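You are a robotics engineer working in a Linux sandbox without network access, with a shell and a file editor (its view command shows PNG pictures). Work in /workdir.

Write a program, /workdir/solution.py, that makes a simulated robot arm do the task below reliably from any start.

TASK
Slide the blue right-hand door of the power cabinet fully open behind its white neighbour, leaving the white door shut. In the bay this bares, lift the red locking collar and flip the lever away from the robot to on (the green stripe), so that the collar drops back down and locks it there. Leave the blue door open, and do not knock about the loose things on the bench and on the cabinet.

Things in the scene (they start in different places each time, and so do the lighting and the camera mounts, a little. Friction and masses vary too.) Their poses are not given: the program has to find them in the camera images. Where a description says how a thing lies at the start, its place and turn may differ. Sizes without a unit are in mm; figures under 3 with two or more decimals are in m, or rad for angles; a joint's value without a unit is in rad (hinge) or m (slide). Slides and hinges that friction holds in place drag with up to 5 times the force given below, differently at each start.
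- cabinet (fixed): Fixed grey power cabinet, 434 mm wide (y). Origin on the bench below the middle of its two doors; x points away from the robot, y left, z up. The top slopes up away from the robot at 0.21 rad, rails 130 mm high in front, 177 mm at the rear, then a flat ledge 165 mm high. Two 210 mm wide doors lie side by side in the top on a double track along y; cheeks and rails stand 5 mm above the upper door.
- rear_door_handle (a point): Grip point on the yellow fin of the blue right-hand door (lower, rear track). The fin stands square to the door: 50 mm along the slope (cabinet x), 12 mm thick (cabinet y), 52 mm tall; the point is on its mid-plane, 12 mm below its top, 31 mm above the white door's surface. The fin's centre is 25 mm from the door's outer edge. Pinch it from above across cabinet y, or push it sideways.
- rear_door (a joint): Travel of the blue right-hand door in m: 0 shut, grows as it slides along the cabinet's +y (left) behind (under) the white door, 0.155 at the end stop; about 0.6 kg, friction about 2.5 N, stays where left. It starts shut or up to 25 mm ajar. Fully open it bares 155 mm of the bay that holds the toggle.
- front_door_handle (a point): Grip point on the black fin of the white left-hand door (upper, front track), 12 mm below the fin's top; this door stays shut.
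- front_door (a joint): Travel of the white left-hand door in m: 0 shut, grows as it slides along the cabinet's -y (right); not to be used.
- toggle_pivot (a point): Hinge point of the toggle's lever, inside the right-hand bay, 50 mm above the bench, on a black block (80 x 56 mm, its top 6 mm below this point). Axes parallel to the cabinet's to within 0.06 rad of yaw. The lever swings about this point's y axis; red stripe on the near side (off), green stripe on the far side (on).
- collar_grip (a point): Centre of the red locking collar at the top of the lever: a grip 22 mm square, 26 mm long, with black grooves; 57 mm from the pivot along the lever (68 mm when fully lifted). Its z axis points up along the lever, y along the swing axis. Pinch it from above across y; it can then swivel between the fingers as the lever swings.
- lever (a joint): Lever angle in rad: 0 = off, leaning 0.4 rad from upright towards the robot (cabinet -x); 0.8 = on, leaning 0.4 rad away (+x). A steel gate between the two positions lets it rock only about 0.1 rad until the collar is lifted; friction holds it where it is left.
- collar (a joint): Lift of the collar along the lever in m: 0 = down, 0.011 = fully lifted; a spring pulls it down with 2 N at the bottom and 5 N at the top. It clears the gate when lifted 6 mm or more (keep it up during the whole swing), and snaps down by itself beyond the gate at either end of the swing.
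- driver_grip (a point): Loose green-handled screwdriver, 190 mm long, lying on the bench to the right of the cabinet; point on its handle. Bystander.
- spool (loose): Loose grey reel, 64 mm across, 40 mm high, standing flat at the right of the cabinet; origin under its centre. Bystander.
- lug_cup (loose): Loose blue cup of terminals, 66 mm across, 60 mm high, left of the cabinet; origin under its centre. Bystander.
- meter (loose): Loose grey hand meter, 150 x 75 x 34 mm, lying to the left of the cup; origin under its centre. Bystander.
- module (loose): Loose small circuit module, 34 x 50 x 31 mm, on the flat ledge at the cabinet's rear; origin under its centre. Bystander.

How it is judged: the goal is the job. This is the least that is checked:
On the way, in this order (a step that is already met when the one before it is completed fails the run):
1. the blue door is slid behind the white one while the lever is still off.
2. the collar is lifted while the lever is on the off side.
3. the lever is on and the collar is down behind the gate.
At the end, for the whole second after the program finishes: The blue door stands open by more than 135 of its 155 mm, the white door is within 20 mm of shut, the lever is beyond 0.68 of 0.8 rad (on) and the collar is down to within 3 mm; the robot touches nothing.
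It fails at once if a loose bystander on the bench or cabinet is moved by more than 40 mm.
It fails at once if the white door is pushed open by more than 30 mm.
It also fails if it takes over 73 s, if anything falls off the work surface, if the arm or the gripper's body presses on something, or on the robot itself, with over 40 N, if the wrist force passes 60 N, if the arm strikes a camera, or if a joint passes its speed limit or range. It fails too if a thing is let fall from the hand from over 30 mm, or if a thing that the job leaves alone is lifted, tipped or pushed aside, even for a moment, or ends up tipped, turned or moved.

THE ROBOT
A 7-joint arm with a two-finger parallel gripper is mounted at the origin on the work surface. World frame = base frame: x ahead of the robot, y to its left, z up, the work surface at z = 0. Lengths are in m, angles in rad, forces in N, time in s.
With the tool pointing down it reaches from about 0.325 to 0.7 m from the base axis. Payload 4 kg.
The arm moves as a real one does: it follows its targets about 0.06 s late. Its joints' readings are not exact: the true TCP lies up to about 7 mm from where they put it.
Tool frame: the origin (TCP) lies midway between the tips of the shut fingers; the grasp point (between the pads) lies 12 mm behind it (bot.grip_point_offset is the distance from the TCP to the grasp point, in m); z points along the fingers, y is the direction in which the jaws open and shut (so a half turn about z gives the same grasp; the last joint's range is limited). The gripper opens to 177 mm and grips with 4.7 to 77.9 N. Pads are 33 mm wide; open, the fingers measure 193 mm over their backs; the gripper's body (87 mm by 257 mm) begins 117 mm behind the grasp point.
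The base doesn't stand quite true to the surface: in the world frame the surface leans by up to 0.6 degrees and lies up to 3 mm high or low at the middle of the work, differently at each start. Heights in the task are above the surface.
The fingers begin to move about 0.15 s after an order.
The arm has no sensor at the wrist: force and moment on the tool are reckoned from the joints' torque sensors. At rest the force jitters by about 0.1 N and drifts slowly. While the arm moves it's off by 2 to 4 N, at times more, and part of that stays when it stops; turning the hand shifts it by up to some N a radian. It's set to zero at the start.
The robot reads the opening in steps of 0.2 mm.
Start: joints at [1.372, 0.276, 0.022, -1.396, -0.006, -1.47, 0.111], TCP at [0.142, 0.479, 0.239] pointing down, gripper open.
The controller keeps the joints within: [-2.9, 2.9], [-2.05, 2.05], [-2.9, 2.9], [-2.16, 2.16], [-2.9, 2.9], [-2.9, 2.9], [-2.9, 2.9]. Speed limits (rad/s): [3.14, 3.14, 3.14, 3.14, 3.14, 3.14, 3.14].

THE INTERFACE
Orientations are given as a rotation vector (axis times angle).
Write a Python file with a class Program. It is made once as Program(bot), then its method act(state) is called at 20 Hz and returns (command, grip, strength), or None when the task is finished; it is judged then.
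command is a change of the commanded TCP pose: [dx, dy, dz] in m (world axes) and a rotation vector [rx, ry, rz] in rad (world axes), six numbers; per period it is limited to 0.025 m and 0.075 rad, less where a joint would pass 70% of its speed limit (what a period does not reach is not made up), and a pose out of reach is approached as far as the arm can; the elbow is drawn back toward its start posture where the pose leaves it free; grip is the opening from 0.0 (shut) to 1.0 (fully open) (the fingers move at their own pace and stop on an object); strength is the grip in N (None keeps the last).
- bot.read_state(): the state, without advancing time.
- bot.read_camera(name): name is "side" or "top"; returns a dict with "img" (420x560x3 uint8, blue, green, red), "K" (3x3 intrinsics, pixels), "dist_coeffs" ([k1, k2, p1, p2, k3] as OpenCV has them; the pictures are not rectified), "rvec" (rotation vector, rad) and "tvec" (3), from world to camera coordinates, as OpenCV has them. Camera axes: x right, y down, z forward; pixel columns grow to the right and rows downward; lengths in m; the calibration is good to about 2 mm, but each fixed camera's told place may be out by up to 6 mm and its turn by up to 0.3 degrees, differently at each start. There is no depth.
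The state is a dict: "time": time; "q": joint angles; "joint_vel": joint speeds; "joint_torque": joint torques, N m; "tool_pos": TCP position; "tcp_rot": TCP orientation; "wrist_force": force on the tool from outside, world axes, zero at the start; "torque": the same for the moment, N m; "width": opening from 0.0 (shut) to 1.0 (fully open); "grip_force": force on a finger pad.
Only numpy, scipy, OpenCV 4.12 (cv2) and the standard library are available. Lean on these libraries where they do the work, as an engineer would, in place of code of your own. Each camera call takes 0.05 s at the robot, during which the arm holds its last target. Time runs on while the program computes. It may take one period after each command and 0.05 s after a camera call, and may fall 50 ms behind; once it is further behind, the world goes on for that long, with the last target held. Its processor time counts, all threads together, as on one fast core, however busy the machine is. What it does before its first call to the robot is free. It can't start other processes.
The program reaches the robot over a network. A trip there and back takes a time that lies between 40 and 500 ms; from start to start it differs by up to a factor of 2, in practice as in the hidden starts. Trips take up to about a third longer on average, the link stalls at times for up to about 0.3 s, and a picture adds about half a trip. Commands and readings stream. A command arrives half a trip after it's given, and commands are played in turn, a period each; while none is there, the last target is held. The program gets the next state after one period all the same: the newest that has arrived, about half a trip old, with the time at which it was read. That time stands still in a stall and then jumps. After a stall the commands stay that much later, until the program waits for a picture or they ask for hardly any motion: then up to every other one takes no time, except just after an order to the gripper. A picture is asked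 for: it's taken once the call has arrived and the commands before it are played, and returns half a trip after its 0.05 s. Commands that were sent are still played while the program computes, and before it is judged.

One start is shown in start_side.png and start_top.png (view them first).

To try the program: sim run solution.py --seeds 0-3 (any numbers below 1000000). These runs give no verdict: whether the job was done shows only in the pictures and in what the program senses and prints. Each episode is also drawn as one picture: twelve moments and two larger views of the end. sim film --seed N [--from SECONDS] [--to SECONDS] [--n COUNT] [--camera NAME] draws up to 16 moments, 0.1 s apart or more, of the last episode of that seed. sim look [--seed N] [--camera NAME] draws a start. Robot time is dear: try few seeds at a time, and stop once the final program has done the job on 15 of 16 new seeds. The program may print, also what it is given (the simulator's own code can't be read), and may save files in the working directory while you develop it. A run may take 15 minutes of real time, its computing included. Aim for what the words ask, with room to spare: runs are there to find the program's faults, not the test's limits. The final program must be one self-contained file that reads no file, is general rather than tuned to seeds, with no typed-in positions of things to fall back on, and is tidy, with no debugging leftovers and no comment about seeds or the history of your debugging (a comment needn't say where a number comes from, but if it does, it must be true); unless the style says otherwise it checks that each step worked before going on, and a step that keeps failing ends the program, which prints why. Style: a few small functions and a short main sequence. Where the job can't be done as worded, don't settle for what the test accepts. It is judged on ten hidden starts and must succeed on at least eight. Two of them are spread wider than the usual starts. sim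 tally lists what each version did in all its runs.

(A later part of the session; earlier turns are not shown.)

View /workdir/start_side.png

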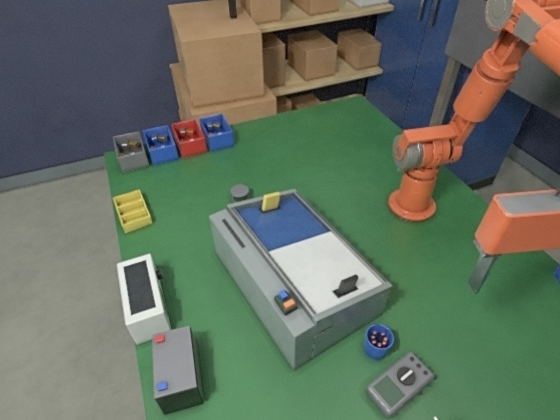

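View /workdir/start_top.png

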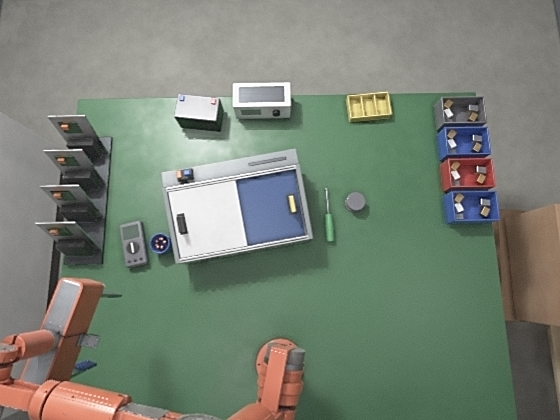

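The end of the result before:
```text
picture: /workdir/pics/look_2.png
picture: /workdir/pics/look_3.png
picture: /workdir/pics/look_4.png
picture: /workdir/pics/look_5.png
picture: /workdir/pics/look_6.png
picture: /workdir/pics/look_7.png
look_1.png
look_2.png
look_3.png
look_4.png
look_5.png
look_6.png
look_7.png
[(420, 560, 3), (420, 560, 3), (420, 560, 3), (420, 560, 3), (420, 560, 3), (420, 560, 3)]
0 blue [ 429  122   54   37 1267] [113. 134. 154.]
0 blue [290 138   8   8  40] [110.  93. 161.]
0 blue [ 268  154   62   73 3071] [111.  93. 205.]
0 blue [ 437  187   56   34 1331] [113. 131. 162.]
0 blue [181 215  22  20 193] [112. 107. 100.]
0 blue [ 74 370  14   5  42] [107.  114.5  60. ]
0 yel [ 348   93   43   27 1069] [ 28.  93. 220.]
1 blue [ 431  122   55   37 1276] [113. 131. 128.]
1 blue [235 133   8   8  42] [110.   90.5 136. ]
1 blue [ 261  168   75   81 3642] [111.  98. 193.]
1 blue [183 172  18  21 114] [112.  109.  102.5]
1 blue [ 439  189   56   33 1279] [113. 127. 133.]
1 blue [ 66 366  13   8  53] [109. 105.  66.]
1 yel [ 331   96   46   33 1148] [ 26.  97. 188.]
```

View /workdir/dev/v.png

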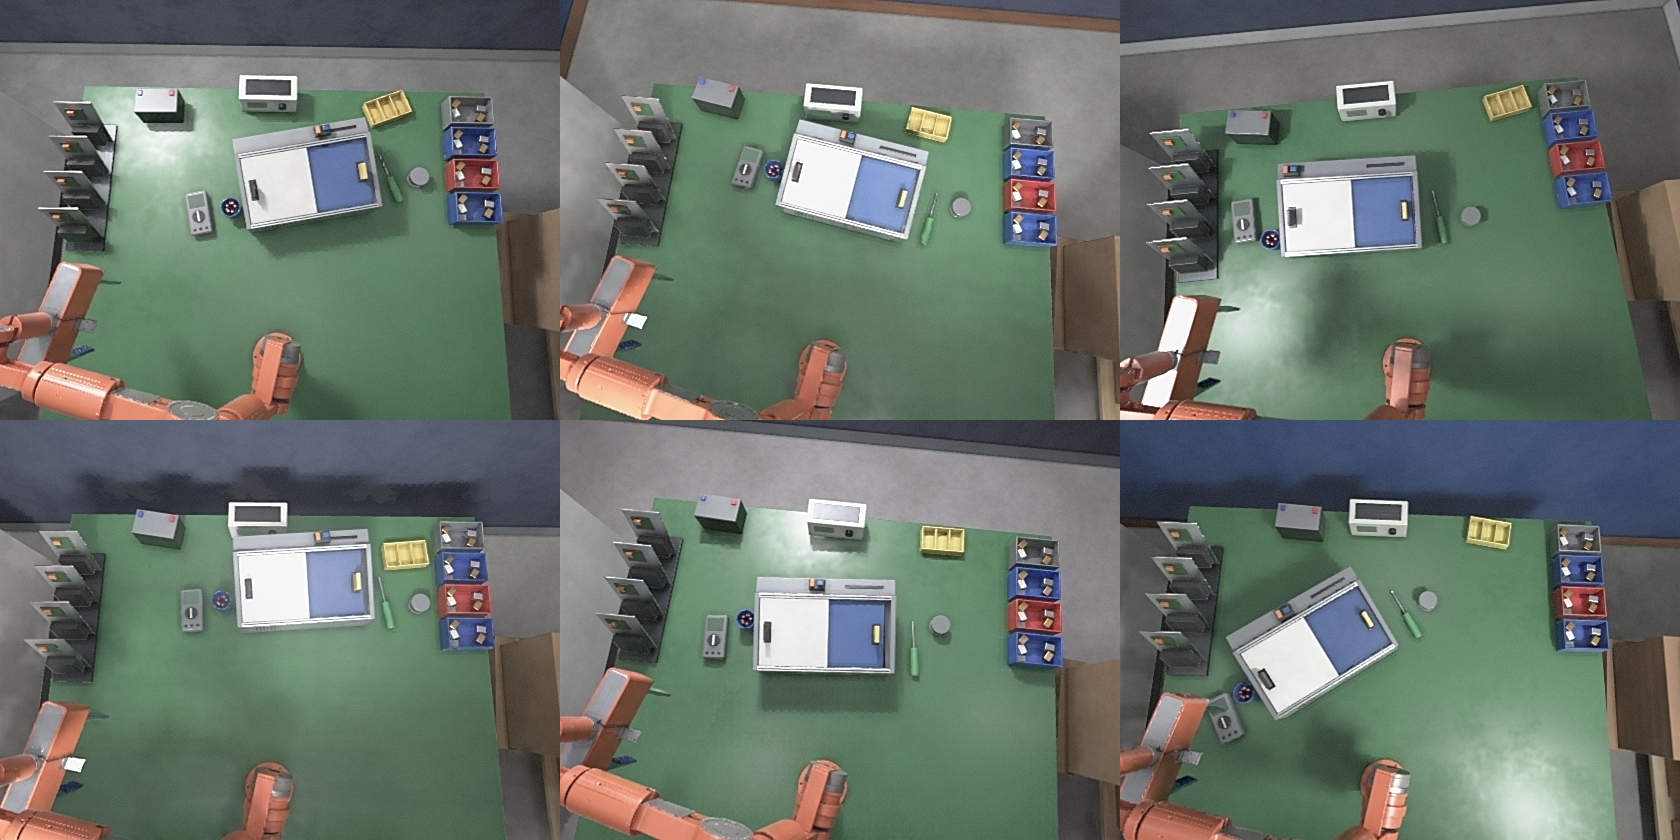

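```bash
cd /workdir; cat > dev/v3.py <<'E'
import pickle,cv2,numpy as np
from scipy.spatial.transform import Rotation as Rot
def project(c,P):
    return cv2.projectPoints(P.reshape(-1,3),c['rvec'],c['tvec'],c['K'],c['dist_coeffs'])[0].reshape(P.shape[:-1]+(2,))
rows=[]
for i,pose in ((0,(0.485,0.045,0.17)),(1,(0.47,0.03,-0.35))):
    d=pickle.load(open(f'dev/p{i}.pkl','rb'))
    x,y=np.meshgrid(np.arange(0.2,-0.15,-0.0005),np.arange(0.25,-0.25,-0.0005),indexing='ij')
    P=np.stack([x,y,0.1485+x*np.tan(.21)],-1)@Rot.from_euler('z',pose[2]).as_matrix().T+[pose[0],pose[1],0]
    r=[]
    for n in('top','side'):
        uv=project(d[n],P).astype('f4')
        o=cv2.remap(d[n]['img'],uv,None,cv2.INTER_CUBIC)
        for k in range(0,1000,100):
            for j in range(0,700,100): cv2.drawMarker(o,(k,j),(0,0,255),0,8)
        r.append(o)
    rows.append(np.hstack(r))
cv2.imwrite('dev/v.png',np.vstack(rows))
E
python3 dev/v3.py
```

View /workdir/dev/v.png

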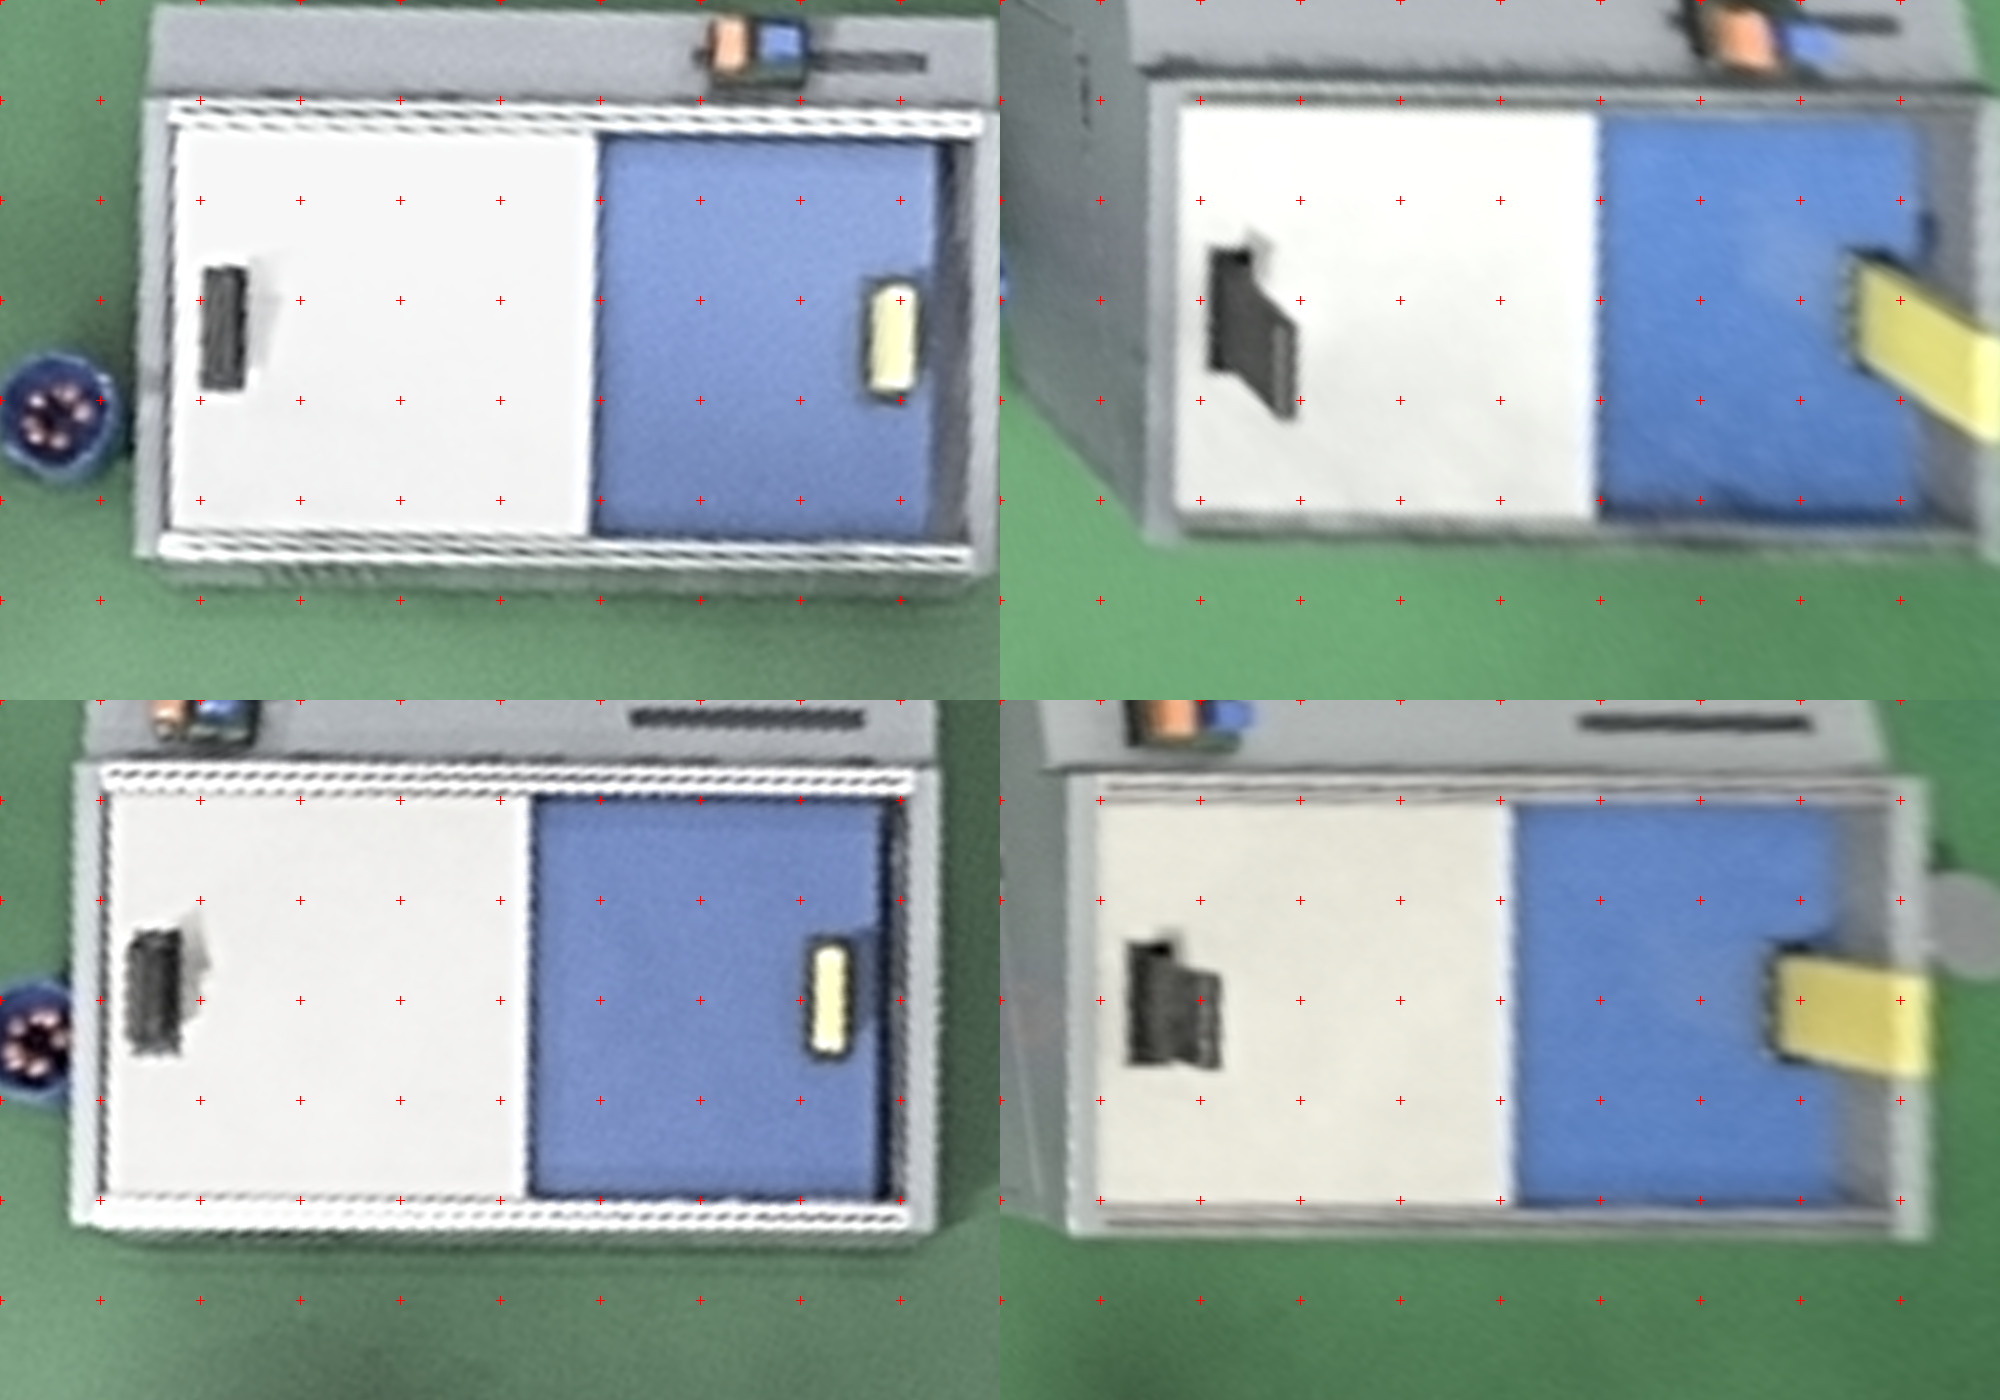

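```bash
cd /workdir; cat > dev/vis.py <<'E'
import cv2
import numpy as np
from scipy.spatial.transform import Rotation

SLOPE = 0.21
WHITE_Z = 0.1485
FIN_MID_Z = 0.165

class Failure(Exception): pass

def axes(yaw):
    return Rotation.from_euler("z", yaw).as_matrix()

def sample(shot, points):
    """Colours (BGR, float) that a picture shows at a grid of world points."""
    local = Rotation.from_rotvec(shot["rvec"]).apply(points.reshape(-1, 3)) + shot["tvec"]
    pixels = cv2.projectPoints(local, np.zeros(3), np.zeros(3), shot["K"], shot["dist_coeffs"])[0]
    pixels = pixels.reshape(points.shape[:2] + (2,)).astype(np.float32)
    return cv2.remap(shot["img"].astype(np.float32), pixels, None, cv2.INTER_LINEAR)

def grid(origin, yaw, xs, ys, slope=0.0):
    x, y = np.meshgrid(xs, ys, indexing="ij")
    return origin + np.dstack([x, y, x * np.tan(slope)]) @ axes(yaw).T

def blueness(c):
    return (c[..., 0] - c[..., 2]) / (c.max(-1) + 20)

def find_doors(shots):
    step=0.005
    xs, ys = np.arange(0.15, 0.9, step), np.arange(-0.55, 0.55, step)
    points = grid(np.array([0, 0, WHITE_Z]), 0, xs, ys)
    views=[sample(s, points) for s in shots]
    blue = np.mean([np.clip((v[...,0]-v[...,1:].max(-1))/(v.max(-1)+20)/0.15,0,1) for v in views],0)
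    white = np.mean([np.clip((v.min(-1)-120)/80,0,1) for v in views],0)
    k=np.arange(-45,46)*step
    best=(-1e9,)
    for yaw in np.arange(-1.2,1.21,0.06):
        u,v,_=np.moveaxis(grid(np.zeros(3),-yaw,k,k),-1,0)
        inside=abs(u)<0.1
        b=(inside&(v<0)&(v>-0.16))*1.; w=(inside&(v>0)&(v<0.21))*1.
        score=cv2.filter2D(blue,-1,b/b.sum()-w/w.sum(),borderType=cv2.BORDER_CONSTANT)+cv2.filter2D(white,-1,w/w.sum(),borderType=cv2.BORDER_CONSTANT)
        i=np.unravel_index(score.argmax(),score.shape)
        if score[i]>best[0]: best=(score[i],points[i],yaw)
    return best

def fit_seam(shot, seam, yaw):
    xs, ys = np.linspace(-0.07,0.07,29), np.arange(-0.025,0.025,0.0005)
    for _ in range(2):
        red = cv2.GaussianBlur(sample(shot, grid(seam, yaw, xs, ys, SLOPE))[...,2],(0,0),sigmaX=3,sigmaY=0.5)
        edge = ys[np.gradient(red,axis=1).argmax(1)]
        a,b=np.polyfit(xs,edge,1)
        seam=seam+b*axes(yaw)[:,1]; yaw-=np.arctan(a)
    return seam,yaw

def blob(shot, points, score, threshold):
    s=score(sample(shot,points))
    n,l,st,_=cv2.connectedComponentsWithStats((s>threshold).astype(np.uint8))
    if n<2: return None,0
    k=1+st[1:,4].argmax()
    return points[l==k].mean(0), st[k,4]

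def yellowness(c):
    return (c[...,1:].min(-1)-c[...,0])/(c.max(-1)+20)

def find_fin(shot,seam,yaw):
    pts=grid(np.array([seam[0],seam[1],FIN_MID_Z]),yaw,np.arange(-0.07,0.07,0.001),np.arange(-0.22,0.04,0.001))
    return blob(shot,pts,yellowness,0.08)
E
cat > dev/t.py <<'E'
import pickle,time,sys; sys.path.insert(0,'dev')
from vis import *
np.set_printoptions(precision=4,suppress=True)
for i in (0,1):
    d=pickle.load(open(f'dev/p{i}.pkl','rb')); shots=[d['top'],d['side']]
    t=time.time(); sc,seam,yaw=find_doors(shots); print(sc,seam,yaw,time.time()-t)
    for s in shots:
        a,b=fit_seam(s,seam,yaw); f,n=find_fin(s,a,b); print(a,b,f,n,(f-a)@axes(b))
E
python3 dev/t.py
```

```text
1.8211222 [0.535  0.005  0.1485] 0.12000000000000122 2.2157020568847656
[0.5349 0.0061 0.1485] 0.03892560103799823 [ 0.5458 -0.1417  0.165 ] 802 [ 0.0051 -0.1482  0.0165]
[ 0.536  -0.0033  0.1485] -0.00451970104210353 [ 0.5479 -0.1563  0.165 ] 4173 [ 0.0126 -0.153   0.0165]
1.8497838 [0.515  0.     0.1485] -0.3599999999999992 0.9338939189910889
[0.5151 0.0002 0.1485] -0.3558128142052016 [ 0.4611 -0.1429  0.165 ] 815 [-0.0007 -0.153   0.0165]
[ 0.5135 -0.004   0.1485] -0.398220232636847 [ 0.4503 -0.1471  0.165 ] 4710 [-0.0027 -0.1564  0.0165]
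```

```bash
cd /workdir; sed -i 's/yaw-=np.arctan(a)/yaw+=np.arctan(a)/; s/step=0.005/step=0.01/; s/np.arange(-45,46)/np.arange(-24,25)/; s/^SLOPE = 0.21/cv2.setNumThreads(1)\nSLOPE = 0.21/' dev/vis.py; python3 dev/t.py
```

```text
1.7971427 [0.53   0.01   0.1485] 0.12000000000000122 0.38834571838378906
[0.5305 0.0055 0.1485] 0.14713612159862982 [ 0.5457 -0.1417  0.165 ] 801 [-0.0066 -0.1478  0.0165]
[ 0.5316 -0.003   0.1485] 0.16253840092993466 [ 0.5479 -0.1563  0.165 ] 4176 [-0.0087 -0.1539  0.0165]
1.8447219 [0.52   0.     0.1485] -0.41999999999999926 0.42763471603393555
[ 0.5194 -0.0013  0.1485] -0.3622355142064417 [ 0.461  -0.1429  0.165 ] 812 [-0.0044 -0.1532  0.0165]
[ 0.5172 -0.0063  0.1485] -0.34751611173332103 [ 0.4502 -0.1471  0.165 ] 4707 [-0.015  -0.1552  0.0165]
```

```bash
cd /workdir; cat > dev/exp_body.py <<'E'
import pickle, os
np.set_printoptions(precision=4,suppress=True,linewidth=200)
DT=0.05; OPEN=0.177
UP=np.array([0,0,1.])
class Arm:
    def __init__(s,bot):
        s.bot=bot; s.state=bot.read_state()
        s.pos=s.state['tool_pos'].copy(); s.rot=Rotation.from_rotvec(s.state['tcp_rot'])
        s.grip=1.0; s.strength=20.; s.log=[]; s.tag=''
    def step(s,pos=None,rot=None):
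        pos=s.pos if pos is None else pos; rot=s.rot if rot is None else rot
        cmd=np.r_[pos-s.pos,(rot*s.rot.inv()).as_rotvec()]
        s.pos,s.rot=pos,rot
        s.log.append((s.tag,s.pos.copy(),s.state,s.grip))
        yield cmd,s.grip,s.strength
    def wait(s,t):
        for _ in range(round(t/DT)): yield from s.step()
    def move(s,goal,yaw=None,speed=0.25):
        p0,r0=s.pos,s.rot
        turn=np.zeros(3) if yaw is None else (Rotation.from_euler('xz',[np.pi,yaw])*r0.inv()).as_rotvec()
        d=np.linalg.norm(goal-p0)
        n=int(max(d/speed,np.linalg.norm(turn)/0.8,np.sqrt(d*4),0.2)/DT)+1
        for k in range(1,n+1):
            f=(1-np.cos(np.pi*k/n))/2
            yield from s.step(p0+f*(goal-p0),Rotation.from_rotvec(f*turn)*r0)
    def jaws(s,w,strength,t):
        s.grip=w/OPEN; s.strength=strength
        yield from s.wait(t)
    def guarded(s,d,dist,speed,limit):
        f0=s.state['wrist_force']
        for k in range(int(dist/speed/DT)):
            if (f0-s.state['wrist_force'])@d>limit: return True
            yield from s.step(s.pos+d*speed*DT)
        return False

def main(arm,rec):
    shots=[arm.bot.read_camera(n) for n in('top','side')]; rec['s0']=shots
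    sc,seam,yaw=find_doors(shots)
    fits=[fit_seam(s,seam,yaw) for s in shots]
    yaw=np.mean([f[1] for f in fits]); R=axes(yaw); X,Y,_=R.T
    fin=np.mean([find_fin(s,*f)[0] for s,f in zip(shots,fits)],0)
    top=fin+R@[-0.0054,0,0.0254]; rec['yaw']=yaw; rec['top']=top
    print(yaw,top)
    arm.grip=0
    yield from arm.move(np.array([0.35,0.33,0.28]),yaw+0.6)
    yield from arm.move(top+0.06*UP,yaw)
    yield from arm.move(top+0.018*UP)
    yield from arm.wait(0.6)
    arm.tag='touch'
    print((yield from arm.guarded(-UP,0.035,0.008,4)))
    yield from arm.wait(0.6)
    rec['s1']=[arm.bot.read_camera(n) for n in('top','side')]
    arm.tag=''
    yield from arm.move(top+0.025*UP)
    arm.grip=0.09/OPEN
    yield from arm.move(top+0.025*UP,yaw+np.pi/2)
    yield from arm.move(top-0.02*UP)
    yield from arm.wait(0.6)
    arm.tag='cross'
    yield from arm.jaws(0,8,2.5)
    yield from arm.jaws(0.09,20,1)
    arm.tag=''
    yield from arm.move(top+0.025*UP)
    arm.grip=0.045/OPEN
    yield from arm.move(top+0.025*UP,yaw)
    yield from arm.move(top-0.02*UP)
    yield from arm.wait(0.6)
    arm.tag='pinch'
    yield from arm.jaws(0,20,1.5)
    arm.tag='slide'
    yield from arm.move(arm.pos+0.115*Y,speed=0.06)
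    yield from arm.wait(0.5)
    arm.tag='stop'
    print((yield from arm.guarded(Y,0.06,0.012,14)))
    yield from arm.wait(0.8)
    yield from arm.jaws(0.04,20,0.8)
    arm.tag=''
    yield from arm.move(arm.pos+0.08*UP)
    yield from arm.move(np.array([0.33,0.3,0.28]))
    yield from arm.wait(0.3)
    rec['s2']=[arm.bot.read_camera(n) for n in('top','side')]

class Program:
    def __init__(s,bot):
        s.arm=Arm(bot); s.rec={}; s.gen=main(s.arm,s.rec)
    def act(s,state):
        s.arm.state=state
        r=next(s.gen,None)
        if r is None:
            s.rec['log']=s.arm.log
            pickle.dump(s.rec,open('/workdir/dev/e1.pkl','wb'))
        return r
E
cat dev/vis.py dev/exp_body.py > dev/exp.py; sim run dev/exp.py --seeds 2; python3 -c "import matplotlib; print(matplotlib.__version__)"
```

```text
seed 2: ran (35.4 s, 1.26 s of it while the program computed)
  peaks (forces smoothed over 0.04 s; joint_speed as a share of its limit): {'wrist_N': 21.67, 'joint_speed': 0.38}
  printed:
    0.08519541513086969 [ 0.6167 -0.1857  0.1904]
    True
    True
seed 2 drawn, picture: /workdir/pics/film_3_2.png
1 run
Traceback (most recent call last):
  File "<string>", line 1, in <module>
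    import matplotlib; print(matplotlib.__version__)
    ^^^^^^^^^^^^^^^^^
ModuleNotFoundError: No module named 'matplotlib'
```

View /workdir/pics/film_3_2.png

```bash
cd /workdir; cat > dev/l.py <<'E'
import pickle,sys; sys.path.insert(0,'dev')
from vis import *
np.set_printoptions(precision=1,suppress=True,linewidth=200,floatmode='fixed')
r=pickle.load(open(sys.argv[1],'rb')); R=axes(r['yaw']); o=r['top']
for k,(tag,p,s,g) in enumerate(r['log']):
    if tag in sys.argv[3:] and k%int(sys.argv[2])==0: print(k,tag,'%.2f'%s['time'],(p-o)@R*1e3,(s['tool_pos']-o)@R*1e3,s['wrist_force']@R,'w%.1f g%.1f'%(s['width']*177,s['grip_force']))
E
python3 dev/l.py dev/e1.pkl 2 touch cross pinch slide stop
python3 - <<'E'
import pickle,cv2,numpy as np
r=pickle.load(open('/workdir/dev/e1.pkl','rb'))
a=r['s2'][0]['img'][100:220,270:390]; b=r['s2'][1]['img'][140:260,170:290]; c=r['s1'][1]['img'][80:200,170:290]
cv2.imwrite('/workdir/dev/v.png',np.hstack([cv2.resize(x,None,fx=5.5,fy=5.5,interpolation=cv2.INTER_CUBIC) for x in(a,b,c)]))
E
```

View /workdir/dev/v.png

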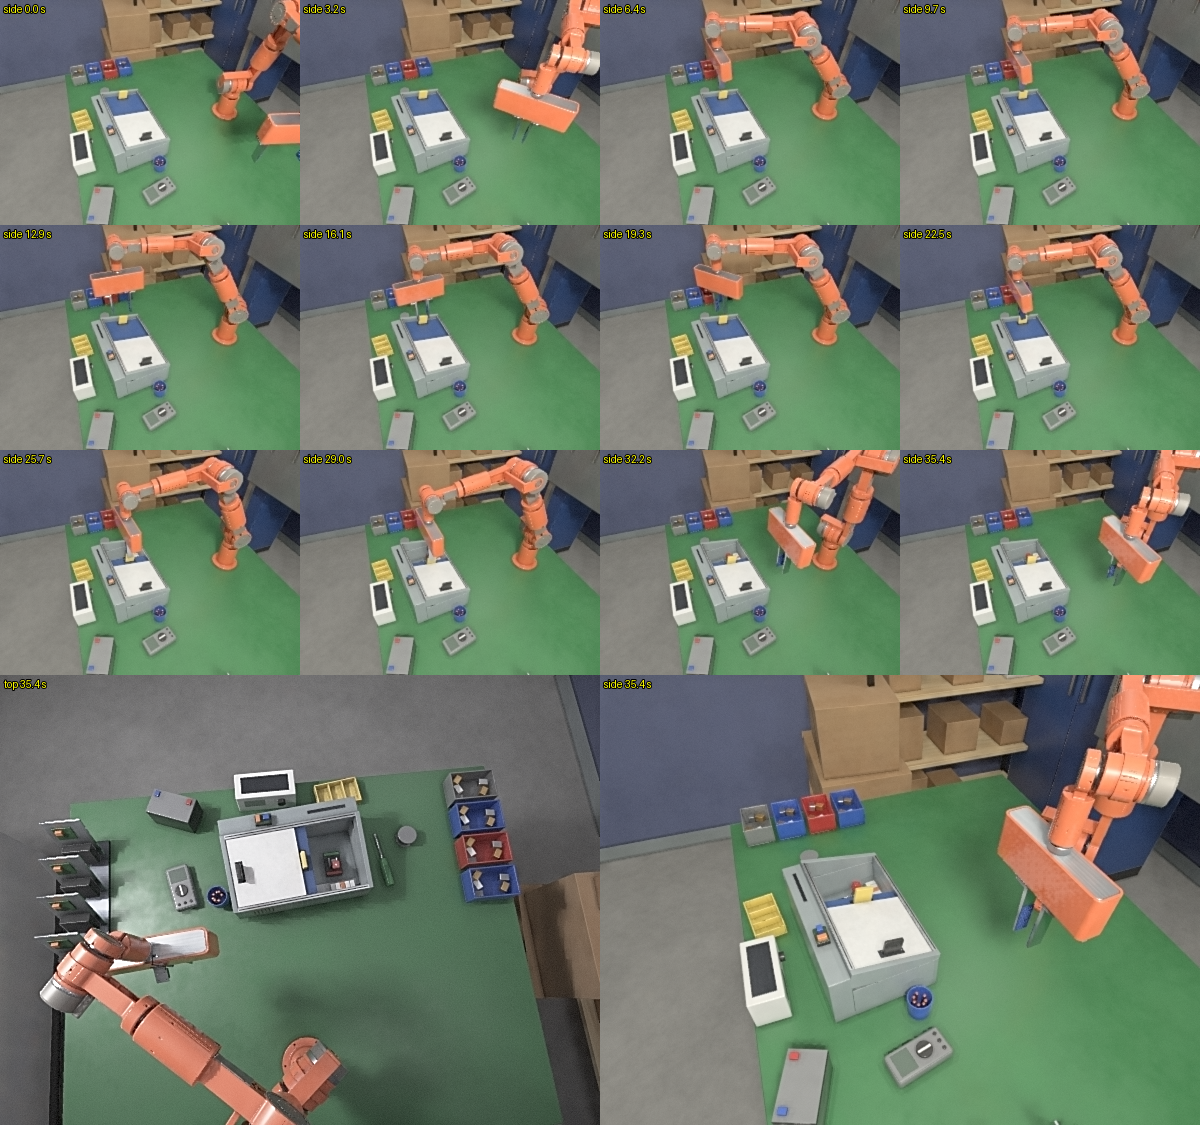

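```text
90 touch 6.49 [ 0.0  0.0 17.6] [ 3.1 -1.3 18.2] [-2.2 -2.1 -1.5] w0.4 g0.0
92 touch 6.58 [ 0.0  0.0 16.8] [ 2.9 -1.6 18.3] [-2.1 -1.9 -0.9] w0.4 g0.0
94 touch 6.69 [ 0.0  0.0 16.0] [ 2.7 -1.8 18.3] [-2.0 -1.6 -1.0] w0.4 g0.0
96 touch 6.79 [ 0.0  0.0 15.2] [ 2.6 -1.9 18.3] [-1.1 -1.5 -1.3] w0.4 g0.0
98 touch 6.89 [ 0.0  0.0 14.4] [ 2.7 -2.0 17.9] [-0.6 -1.0 -0.2] w0.4 g0.0
100 touch 6.98 [ 0.0  0.0 13.6] [ 2.6 -1.9 17.1] [-1.3 -1.0  0.3] w0.4 g0.0
102 touch 7.09 [ 0.0  0.0 12.8] [ 2.6 -1.9 16.2] [-2.1 -2.1  0.1] w0.4 g0.0
104 touch 7.19 [ 0.0  0.0 12.0] [ 2.6 -1.9 15.4] [-2.6 -0.6  1.4] w0.4 g0.0
106 touch 7.29 [ 0.0  0.0 11.2] [ 2.6 -1.9 14.6] [-3.3 -1.1  1.0] w0.4 g0.0
108 touch 7.39 [ 0.0  0.0 10.4] [ 2.6 -1.9 13.8] [-1.7  0.6 -0.0] w0.4 g0.0
110 touch 7.49 [0.0 0.0 9.6] [ 2.6 -1.9 13.0] [-2.5  0.3  0.1] w0.4 g0.0
112 touch 7.59 [0.0 0.0 8.8] [ 2.6 -1.9 12.2] [-1.9 -0.8  0.7] w0.4 g0.0
114 touch 7.69 [0.0 0.0 8.0] [ 2.6 -1.9 11.4] [-2.2 -1.9 -1.0] w0.4 g0.0
116 touch 7.79 [0.0 0.0 7.2] [ 2.6 -1.9 10.6] [-1.6 -0.5 -1.4] w0.4 g0.0
118 touch 7.89 [0.0 0.0 6.4] [ 2.6 -1.9  9.8] [-1.2 -1.5 -0.6] w0.4 g0.0
120 touch 7.99 [0.0 0.0 5.6] [ 2.6 -1.9  9.0] [-1.1 -2.3  0.4] w0.4 g0.0
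122 touch 8.08 [0.0 0.0 4.8] [ 2.6 -1.9  8.3] [-0.9 -0.8  1.5] w0.4 g0.0
124 touch 8.19 [0.0 0.0 4.0] [ 2.6 -1.9  7.4] [-1.1 -1.3  0.5] w0.4 g0.0
126 touch 8.29 [0.0 0.0 3.2] [ 2.6 -1.9  6.6] [-1.5 -1.0  0.3] w0.4 g0.0
128 touch 8.39 [0.0 0.0 2.4] [ 2.6 -1.9  5.8] [-1.0 -1.5  0.5] w0.4 g0.0
130 touch 8.49 [0.0 0.0 1.6] [ 2.6 -1.9  5.0] [ 0.6 -2.5 -0.0] w0.4 g0.0
132 touch 8.59 [0.0 0.0 0.8] [ 2.6 -1.9  4.2] [-0.7 -2.4 -1.0] w0.4 g0.0
134 touch 8.69 [ 0.0  0.0 -0.0] [ 2.6 -1.9  3.4] [-1.1 -2.6 -0.0] w0.4 g0.0
136 touch 8.79 [ 0.0  0.0 -0.8] [ 2.6 -1.9  2.6] [-0.0 -3.7 -0.8] w0.4 g0.0
138 touch 8.89 [ 0.0  0.0 -1.6] [ 2.7 -1.9  2.3] [ 0.3 -2.6  2.2] w0.4 g1.1
140 touch 8.99 [ 0.0  0.0 -1.6] [ 2.7 -2.0  2.1] [ 0.5 -2.0  4.9] w0.4 g2.4
142 touch 9.09 [ 0.0  0.0 -1.6] [ 2.7 -2.0  2.0] [ 0.0 -1.6  7.4] w0.4 g3.6
144 touch 9.19 [ 0.0  0.0 -1.6] [ 2.7 -2.0  1.9] [-0.4 -2.2  9.1] w0.4 g4.5
146 touch 9.29 [ 0.0  0.0 -1.6] [ 2.7 -2.0  1.9] [-0.3 -2.3  9.7] w0.4 g5.1
148 touch 9.39 [ 0.0  0.0 -1.6] [ 2.7 -1.9  1.9] [-0.3 -2.1  9.7] w0.4 g4.9
150 touch 9.49 [ 0.0  0.0 -1.6] [ 2.7 -2.0  1.9] [-0.5 -2.1  9.7] w0.4 g4.9
220 cross 13.96 [  0.0   0.0 -20.0] [  1.3  -1.5 -20.3] [ 1.2 -0.4 -1.2] w90.0 g0.0
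222 cross 14.06 [  0.0   0.0 -20.0] [  1.7  -1.6 -20.3] [ 1.1 -0.6 -1.6] w90.0 g0.0
224 cross 14.16 [  0.0   0.0 -20.0] [  2.1  -1.7 -20.1] [ 2.1 -0.6 -0.5] w90.0 g0.0
226 cross 14.25 [  0.0   0.0 -20.0] [  2.3  -1.8 -20.0] [ 1.9 -0.4 -0.8] w90.0 g0.0
228 cross 14.36 [  0.0   0.0 -20.0] [  2.5  -1.8 -19.9] [ 1.4  0.0 -0.8] w89.8 g0.0
230 cross 14.46 [  0.0   0.0 -20.0] [  2.5  -1.9 -19.8] [ 1.6  0.2 -0.8] w76.2 g0.0
232 cross 14.56 [  0.0   0.0 -20.0] [  0.9  -1.7 -19.8] [-0.0 -0.4  0.9] w57.1 g0.5
234 cross 14.66 [  0.0   0.0 -20.0] [ -0.7  -1.9 -20.0] [-2.0  2.9  2.7] w52.9 g7.7
236 cross 14.76 [  0.0   0.0 -20.0] [ -0.7  -1.9 -20.0] [-2.6  1.8  1.4] w52.9 g7.7
238 cross 14.86 [  0.0   0.0 -20.0] [ -0.7  -1.9 -20.0] [-3.4  2.0  1.6] w52.9 g7.8
240 cross 14.96 [  0.0   0.0 -20.0] [ -0.7  -1.9 -20.0] [-3.3  2.0  1.5] w52.9 g7.8
242 cross 15.05 [  0.0   0.0 -20.0] [ -0.7  -1.9 -20.0] [-3.3  2.1  1.6] w52.9 g7.8
244 cross 15.16 [  0.0   0.0 -20.0] [ -0.7  -1.9 -20.0] [-3.5  2.2  1.6] w52.9 g7.8
246 cross 15.26 [  0.0   0.0 -20.0] [ -0.7  -1.9 -20.0] [-3.4  2.1  1.6] w52.9 g7.8
248 cross 15.35 [  0.0   0.0 -20.0] [ -0.7  -1.9 -20.0] [-3.4  2.2  1.4] w52.9 g7.8
250 cross 15.46 [  0.0   0.0 -20.0] [ -0.7  -1.9 -20.0] [-3.3  2.2  1.7] w52.9 g7.8
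252 cross 15.56 [  0.0   0.0 -20.0] [ -0.7  -1.9 -20.0] [-3.4  2.2  1.8] w52.9 g7.8
254 cross 15.66 [  0.0   0.0 -20.0] [ -0.7  -1.9 -20.0] [-3.4  2.2  1.8] w52.9 g7.7
256 cross 15.76 [  0.0   0.0 -20.0] [ -0.7  -1.9 -20.0] [-3.4  2.2  1.8] w52.9 g7.7
258 cross 15.86 [  0.0   0.0 -20.0] [ -0.7  -1.9 -20.0] [-3.5  2.3  1.8] w52.9 g7.7
260 cross 15.96 [  0.0   0.0 -20.0] [ -0.7  -1.9 -20.0] [-3.4  2.5  1.9] w52.9 g7.7
262 cross 16.06 [  0.0   0.0 -20.0] [ -0.7  -1.9 -20.0] [-3.5  2.4  2.0] w52.9 g7.7
264 cross 16.16 [  0.0   0.0 -20.0] [ -0.7  -1.9 -20.0] [-3.5  2.4  2.0] w52.9 g7.7
266 cross 16.26 [  0.0   0.0 -20.0] [ -0.7  -1.9 -20.0] [-3.3  2.3  1.9] w52.9 g7.7
268 cross 16.36 [  0.0   0.0 -20.0] [ -0.7  -1.9 -20.0] [-3.3  2.4  1.9] w52.9 g7.7
270 cross 16.46 [  0.0   0.0 -20.0] [ -0.7  -1.9 -20.0] [-3.3  2.5  1.8] w52.9 g7.7
272 cross 16.56 [  0.0   0.0 -20.0] [ -0.7  -1.9 -20.0] [-3.2  2.4  2.0] w52.9 g7.7
274 cross 16.66 [  0.0   0.0 -20.0] [ -0.7  -1.9 -20.0] [-3.1  2.4  1.9] w52.9 g7.7
276 cross 16.76 [  0.0   0.0 -20.0] [ -0.7  -1.9 -20.0] [-3.7  2.1  1.6] w52.5 g19.4
278 cross 16.86 [  0.0   0.0 -20.0] [ -0.7  -1.9 -20.0] [-3.7  1.9  1.7] w52.9 g10.8
280 cross 16.96 [  0.0   0.0 -20.0] [  4.1  -2.5 -19.6] [ 1.4 -0.6 -1.3] w66.3 g0.0
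282 cross 17.06 [  0.0   0.0 -20.0] [  4.8  -1.6 -19.6] [ 0.2 -0.6 -2.5] w84.4 g0.0
284 cross 17.16 [  0.0   0.0 -20.0] [  4.5  -2.0 -19.8] [-0.6 -0.4 -2.1] w89.4 g0.0
286 cross 17.26 [  0.0   0.0 -20.0] [  3.9  -2.0 -19.7] [-0.3 -0.8 -2.3] w90.0 g0.0
288 cross 17.36 [  0.0   0.0 -20.0] [  3.5  -2.0 -19.7] [-0.6 -0.1 -0.9] w90.0 g0.0
360 pinch 20.95 [  0.0   0.0 -20.0] [  2.6  -1.9 -21.5] [-1.4 -0.7 -0.3] w45.0 g0.0
362 pinch 21.06 [  0.0   0.0 -20.0] [  2.4  -1.8 -21.9] [-0.4  1.0 -0.7] w45.0 g0.0
364 pinch 21.16 [  0.0   0.0 -20.0] [  2.5  -1.9 -21.2] [-1.2 -0.7 -0.2] w45.0 g0.0
366 pinch 21.25 [  0.0   0.0 -20.0] [  2.6  -1.9 -20.6] [-2.0 -0.3 -0.3] w45.0 g0.0
368 pinch 21.36 [  0.0   0.0 -20.0] [  2.6  -1.9 -20.1] [-1.0 -0.6 -0.6] w44.8 g0.0
370 pinch 21.46 [  0.0   0.0 -20.0] [  2.6  -1.9 -19.9] [-0.8 -0.7 -0.9] w31.2 g0.0
372 pinch 21.56 [  0.0   0.0 -20.0] [  2.7  -0.8 -19.9] [ 0.7  2.3 -0.9] w12.1 g4.2
374 pinch 21.66 [  0.0   0.0 -20.0] [  2.7  -0.9 -19.9] [-0.2 -1.7 -0.4] w11.9 g20.0
376 pinch 21.76 [  0.0   0.0 -20.0] [  2.7  -0.9 -19.9] [-0.4 -1.1 -0.5] w12.1 g20.0
378 pinch 21.86 [  0.0   0.0 -20.0] [  2.7  -0.9 -19.9] [-0.1 -1.7 -0.9] w12.1 g20.1
380 pinch 21.96 [  0.0   0.0 -20.0] [  2.7  -0.9 -19.9] [ 0.3 -2.0 -0.8] w12.1 g20.1
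382 pinch 22.06 [  0.0   0.0 -20.0] [  2.7  -0.9 -19.9] [ 0.6 -1.9 -1.4] w12.1 g20.1
384 pinch 22.16 [  0.0   0.0 -20.0] [  2.7  -0.9 -19.9] [ 0.3 -1.1 -0.9] w12.1 g20.1
386 pinch 22.26 [  0.0   0.0 -20.0] [  2.7  -0.9 -19.9] [ 0.7 -0.4 -0.8] w12.1 g20.2
388 pinch 22.36 [  0.0   0.0 -20.0] [  2.7  -0.9 -19.8] [ 0.8 -0.1 -0.9] w12.1 g20.2
390 slide 22.46 [  0.0   0.7 -20.0] [  2.7  -1.1 -19.8] [ 0.0 -1.2 -1.2] w12.1 g20.2
392 slide 22.56 [ -0.0   3.0 -20.0] [  2.7  -1.4 -19.8] [-0.1 -1.1 -1.8] w12.1 g20.2
394 slide 22.66 [ -0.0   6.6 -20.0] [  2.7  -1.6 -19.8] [-0.4 -1.0 -2.1] w12.1 g20.2
396 slide 22.76 [  0.0  11.5 -20.0] [  2.7  -1.7 -19.8] [-0.4 -1.4 -1.5] w12.1 g20.2
398 slide 22.86 [  0.0  17.7 -20.0] [  2.7  -1.7 -19.8] [-0.5 -1.6 -2.0] w12.1 g20.2
400 slide 22.96 [ -0.0  24.8 -20.0] [  2.7  -1.7 -19.8] [ 0.3 -3.2 -2.8] w12.3 g20.3
402 slide 23.06 [ -0.0  32.9 -20.0] [  2.7  -1.0 -19.8] [ 2.7 -5.3 -3.5] w12.3 g20.4
404 slide 23.16 [  0.0  41.5 -20.0] [  2.6   3.0 -19.7] [ 3.9 -5.9 -3.6] w12.3 g20.4
406 slide 23.26 [ -0.0  50.6 -20.0] [  2.6   9.9 -19.7] [ 2.4 -4.2 -3.7] w12.3 g20.4
408 slide 23.36 [ -0.0  59.8 -20.0] [  2.5  17.0 -19.6] [ 2.7 -3.6 -4.5] w12.3 g20.4
410 slide 23.46 [ -0.0  69.0 -20.0] [  2.4  25.0 -19.6] [ 2.6 -6.5 -3.5] w12.3 g20.4
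412 slide 23.56 [  0.0  77.9 -20.0] [  2.3  33.6 -19.5] [ 2.8 -4.4 -3.5] w12.3 g20.4
414 slide 23.66 [  0.0  86.3 -20.0] [  2.2  43.0 -19.5] [ 1.9 -6.2 -4.8] w12.3 g20.4
416 slide 23.76 [ -0.0  93.9 -20.0] [  2.1  53.5 -19.4] [-1.0 -5.9 -2.4] w12.3 g20.4
418 slide 23.86 [ -0.0 100.5 -20.0] [  2.0  64.2 -19.3] [ 3.7 -4.7 -0.7] w12.3 g20.3
420 slide 23.96 [ -0.0 106.1 -20.0] [  1.9  74.2 -19.3] [-0.3 -4.3 -2.0] w12.3 g20.3
422 slide 24.06 [  0.0 110.4 -20.0] [  1.8  82.9 -19.2] [-0.8 -6.0  1.3] w12.3 g20.3
424 slide 24.16 [ -0.0 113.3 -20.0] [  1.7  90.9 -19.2] [-1.1 -4.5 -1.1] w12.3 g20.3
426 slide 24.24 [  0.0 114.8 -20.0] [  1.6  97.1 -19.1] [-1.8 -4.3  0.6] w12.3 g20.2
428 slide 24.36 [ -0.0 115.0 -20.0] [  1.5 104.2 -19.1] [-1.6 -6.3  1.2] w12.1 g20.2
430 slide 24.46 [ -0.0 115.0 -20.0] [  1.5 108.6 -19.1] [-2.7 -3.9  2.1] w12.1 g20.2
432 slide 24.56 [ -0.0 115.0 -20.0] [  1.5 109.7 -19.1] [-2.0 -6.2  3.9] w12.3 g20.3
434 slide 24.66 [ -0.0 115.0 -20.0] [  1.5 111.4 -19.1] [-3.4 -6.6  5.2] w12.3 g20.3
436 slide 24.76 [ -0.0 115.0 -20.0] [  1.5 112.5 -19.1] [-5.6 -5.3  5.5] w12.3 g20.3
438 stop 24.86 [  0.0 115.6 -20.0] [  1.5 112.5 -19.1] [-5.3 -5.5  5.8] w12.3 g20.3
440 stop 24.96 [  0.0 116.8 -20.0] [  1.5 112.5 -19.1] [-5.0 -5.8  5.7] w12.3 g20.3
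442 stop 25.06 [  0.0 118.0 -20.0] [  1.5 112.5 -19.1] [-5.0 -5.8  5.4] w12.3 g20.3
444 stop 25.16 [  0.0 119.2 -20.0] [  1.5 112.5 -19.1] [-4.7 -5.7  5.2] w12.3 g20.3
446 stop 25.26 [  0.0 120.4 -20.0] [  1.5 112.5 -19.0] [-4.0 -5.6  4.2] w12.3 g20.3
448 stop 25.36 [  0.0 121.6 -20.0] [  1.5 112.6 -19.1] [-4.5 -6.3  3.9] w12.3 g20.4
450 stop 25.45 [  0.0 122.8 -20.0] [  1.4 114.0 -19.0] [-5.8 -4.7  5.1] w12.3 g20.4
452 stop 25.56 [  0.0 124.0 -20.0] [  1.4 115.5 -19.0] [-4.6 -5.5  7.5] w12.3 g20.4
454 stop 25.66 [  0.0 125.2 -20.0] [  1.4 116.6 -19.0] [-4.2 -6.0  6.3] w12.3 g20.4
456 stop 25.76 [  0.0 126.4 -20.0] [  1.4 117.8 -19.0] [-3.9 -5.6  5.7] w12.3 g20.4
458 stop 25.86 [  0.0 127.6 -20.0] [  1.4 119.0 -19.0] [-3.7 -5.5  5.3] w12.3 g20.4
460 stop 25.96 [  0.0 128.8 -20.0] [  1.4 120.2 -19.0] [-3.2 -5.8  7.0] w12.3 g20.4
462 stop 26.06 [  0.0 130.0 -20.0] [  1.4 121.3 -19.0] [-2.6 -4.8  5.8] w12.3 g20.4
464 stop 26.16 [  0.0 131.2 -20.0] [  1.4 122.5 -19.0] [-3.8 -7.1  6.4] w12.3 g20.4
466 stop 26.26 [  0.0 132.4 -20.0] [  1.3 123.7 -19.0] [-5.2 -6.4  5.3] w12.3 g20.4
468 stop 26.36 [  0.0 133.6 -20.0] [  1.3 124.9 -19.0] [-5.6 -5.6  4.7] w12.3 g20.4
470 stop 26.46 [  0.0 134.8 -20.0] [  1.3 126.1 -19.0] [-4.5 -6.0  4.5] w12.3 g20.4
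472 stop 26.56 [  0.0 136.0 -20.0] [  1.3 127.3 -19.0] [-5.7 -8.1  4.4] w12.3 g20.4
474 stop 26.66 [  0.0 137.2 -20.0] [  1.3 128.5 -19.0] [-6.5 -7.6  5.4] w12.3 g20.4
476 stop 26.76 [  0.0 138.4 -20.0] [  1.3 129.7 -18.9] [-6.0 -8.5  5.7] w12.3 g20.4
478 stop 26.86 [  0.0 139.6 -20.0] [  1.2 130.9 -18.9] [-6.3 -7.0  7.7] w12.3 g20.4
480 stop 26.96 [  0.0 140.8 -20.0] [  1.2 132.1 -18.9] [-5.3 -5.7  6.2] w12.3 g20.4
482 stop 27.06 [  0.0 142.0 -20.0] [  1.2 133.3 -18.9] [-5.1 -6.6  6.1] w12.3 g20.4
484 stop 27.16 [  0.0 143.2 -20.0] [  1.2 134.5 -18.9] [-4.3 -5.5  5.5] w12.3 g20.4
486 stop 27.26 [  0.0 144.4 -20.0] [  1.2 135.7 -18.9] [-5.5 -5.7  6.4] w12.3 g20.4
488 stop 27.36 [  0.0 145.6 -20.0] [  1.2 136.9 -18.9] [-6.5 -4.6  5.1] w12.3 g20.4
490 stop 27.46 [  0.0 146.8 -20.0] [  1.2 138.1 -18.9] [-5.5 -6.9  6.7] w12.3 g20.4
492 stop 27.56 [  0.0 148.0 -20.0] [  1.2 139.3 -18.9] [-5.1 -6.7  6.3] w12.3 g20.4
494 stop 27.66 [  0.0 149.2 -20.0] [  1.1 140.5 -18.9] [-4.6 -5.2  7.6] w12.3 g20.4
496 stop 27.76 [  0.0 150.4 -20.0] [  1.1 140.8 -18.9] [-3.8 -5.8  6.4] w12.3 g20.3
498 stop 27.86 [  0.0 151.6 -20.0] [  1.2 140.8 -18.9] [-3.8 -8.2  5.8] w12.3 g20.4
500 stop 27.96 [  0.0 152.8 -20.0] [  1.2 140.9 -18.9] [-3.6 -9.4  5.3] w12.3 g20.4
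502 stop 28.05 [  0.0 154.0 -20.0] [  1.2 140.9 -18.9] [ -3.1 -10.6   4.0] w12.5 g20.4
504 stop 28.16 [  0.0 155.2 -20.0] [  1.2 140.9 -18.9] [ -2.3 -12.1   4.1] w12.5 g20.4
506 stop 28.26 [  0.0 156.4 -20.0] [  1.2 140.9 -18.9] [ -2.9 -14.2   3.8] w12.5 g20.4
508 stop 28.36 [  0.0 157.6 -20.0] [  1.2 140.9 -18.9] [ -2.7 -15.9   3.8] w12.5 g20.3
510 stop 28.45 [  0.0 158.8 -20.0] [  1.2 140.9 -18.9] [ -2.1 -17.3   2.9] w12.5 g20.4
512 stop 28.56 [  0.0 160.0 -20.0] [  1.2 141.0 -18.9] [ -1.2 -19.4   2.7] w12.7 g20.3
514 stop 28.66 [  0.0 160.0 -20.0] [  1.2 141.0 -18.9] [ -0.9 -21.1   2.3] w12.7 g20.4
516 stop 28.76 [  0.0 160.0 -20.0] [  1.2 141.0 -18.9] [ -0.4 -22.3   1.8] w12.7 g20.3
518 stop 28.86 [  0.0 160.0 -20.0] [  1.2 141.0 -18.9] [  0.4 -23.5   2.4] w12.7 g20.3
520 stop 28.96 [  0.0 160.0 -20.0] [  1.3 141.0 -18.9] [ -0.2 -24.0   1.7] w12.7 g20.3
522 stop 29.06 [  0.0 160.0 -20.0] [  1.3 141.0 -18.9] [ -0.2 -23.5   1.6] w12.7 g20.3
524 stop 29.15 [  0.0 160.0 -20.0] [  1.3 141.0 -18.9] [ -0.1 -23.6   1.8] w12.7 g20.3
526 stop 29.25 [  0.0 160.0 -20.0] [  1.3 141.0 -18.9] [ -0.3 -23.5   1.7] w12.7 g20.3
528 stop 29.36 [  0.0 160.0 -20.0] [  1.2 141.0 -18.9] [ -0.3 -23.3   1.7] w12.7 g20.4
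530 stop 29.46 [  0.0 160.0 -20.0] [  1.3 141.0 -18.9] [ -0.4 -23.5   1.9] w12.7 g20.3
532 stop 29.56 [  0.0 160.0 -20.0] [  1.3 141.0 -18.9] [ -0.5 -23.6   2.0] w12.7 g20.3
534 stop 29.66 [  0.0 160.0 -20.0] [  1.3 141.0 -18.9] [ -0.5 -23.6   1.8] w12.7 g20.3
536 stop 29.76 [  0.0 160.0 -20.0] [  1.2 141.0 -18.9] [ -0.6 -23.6   1.7] w12.7 g20.3
538 stop 29.86 [  0.0 160.0 -20.0] [  1.3 141.1 -18.9] [ -1.2 -21.7  -0.1] w13.0 g11.4
540 stop 29.96 [  0.0 160.0 -20.0] [  1.5 147.7 -19.1] [-3.4 -7.4  4.8] w26.6 g2.5
542 stop 30.06 [  0.0 160.0 -20.0] [  2.1 153.7 -19.6] [-3.8 -5.3  2.9] w38.2 g1.8
544 stop 30.16 [  0.0 160.0 -20.0] [  2.1 154.6 -19.7] [-3.4 -6.8  2.6] w39.8 g2.6
```

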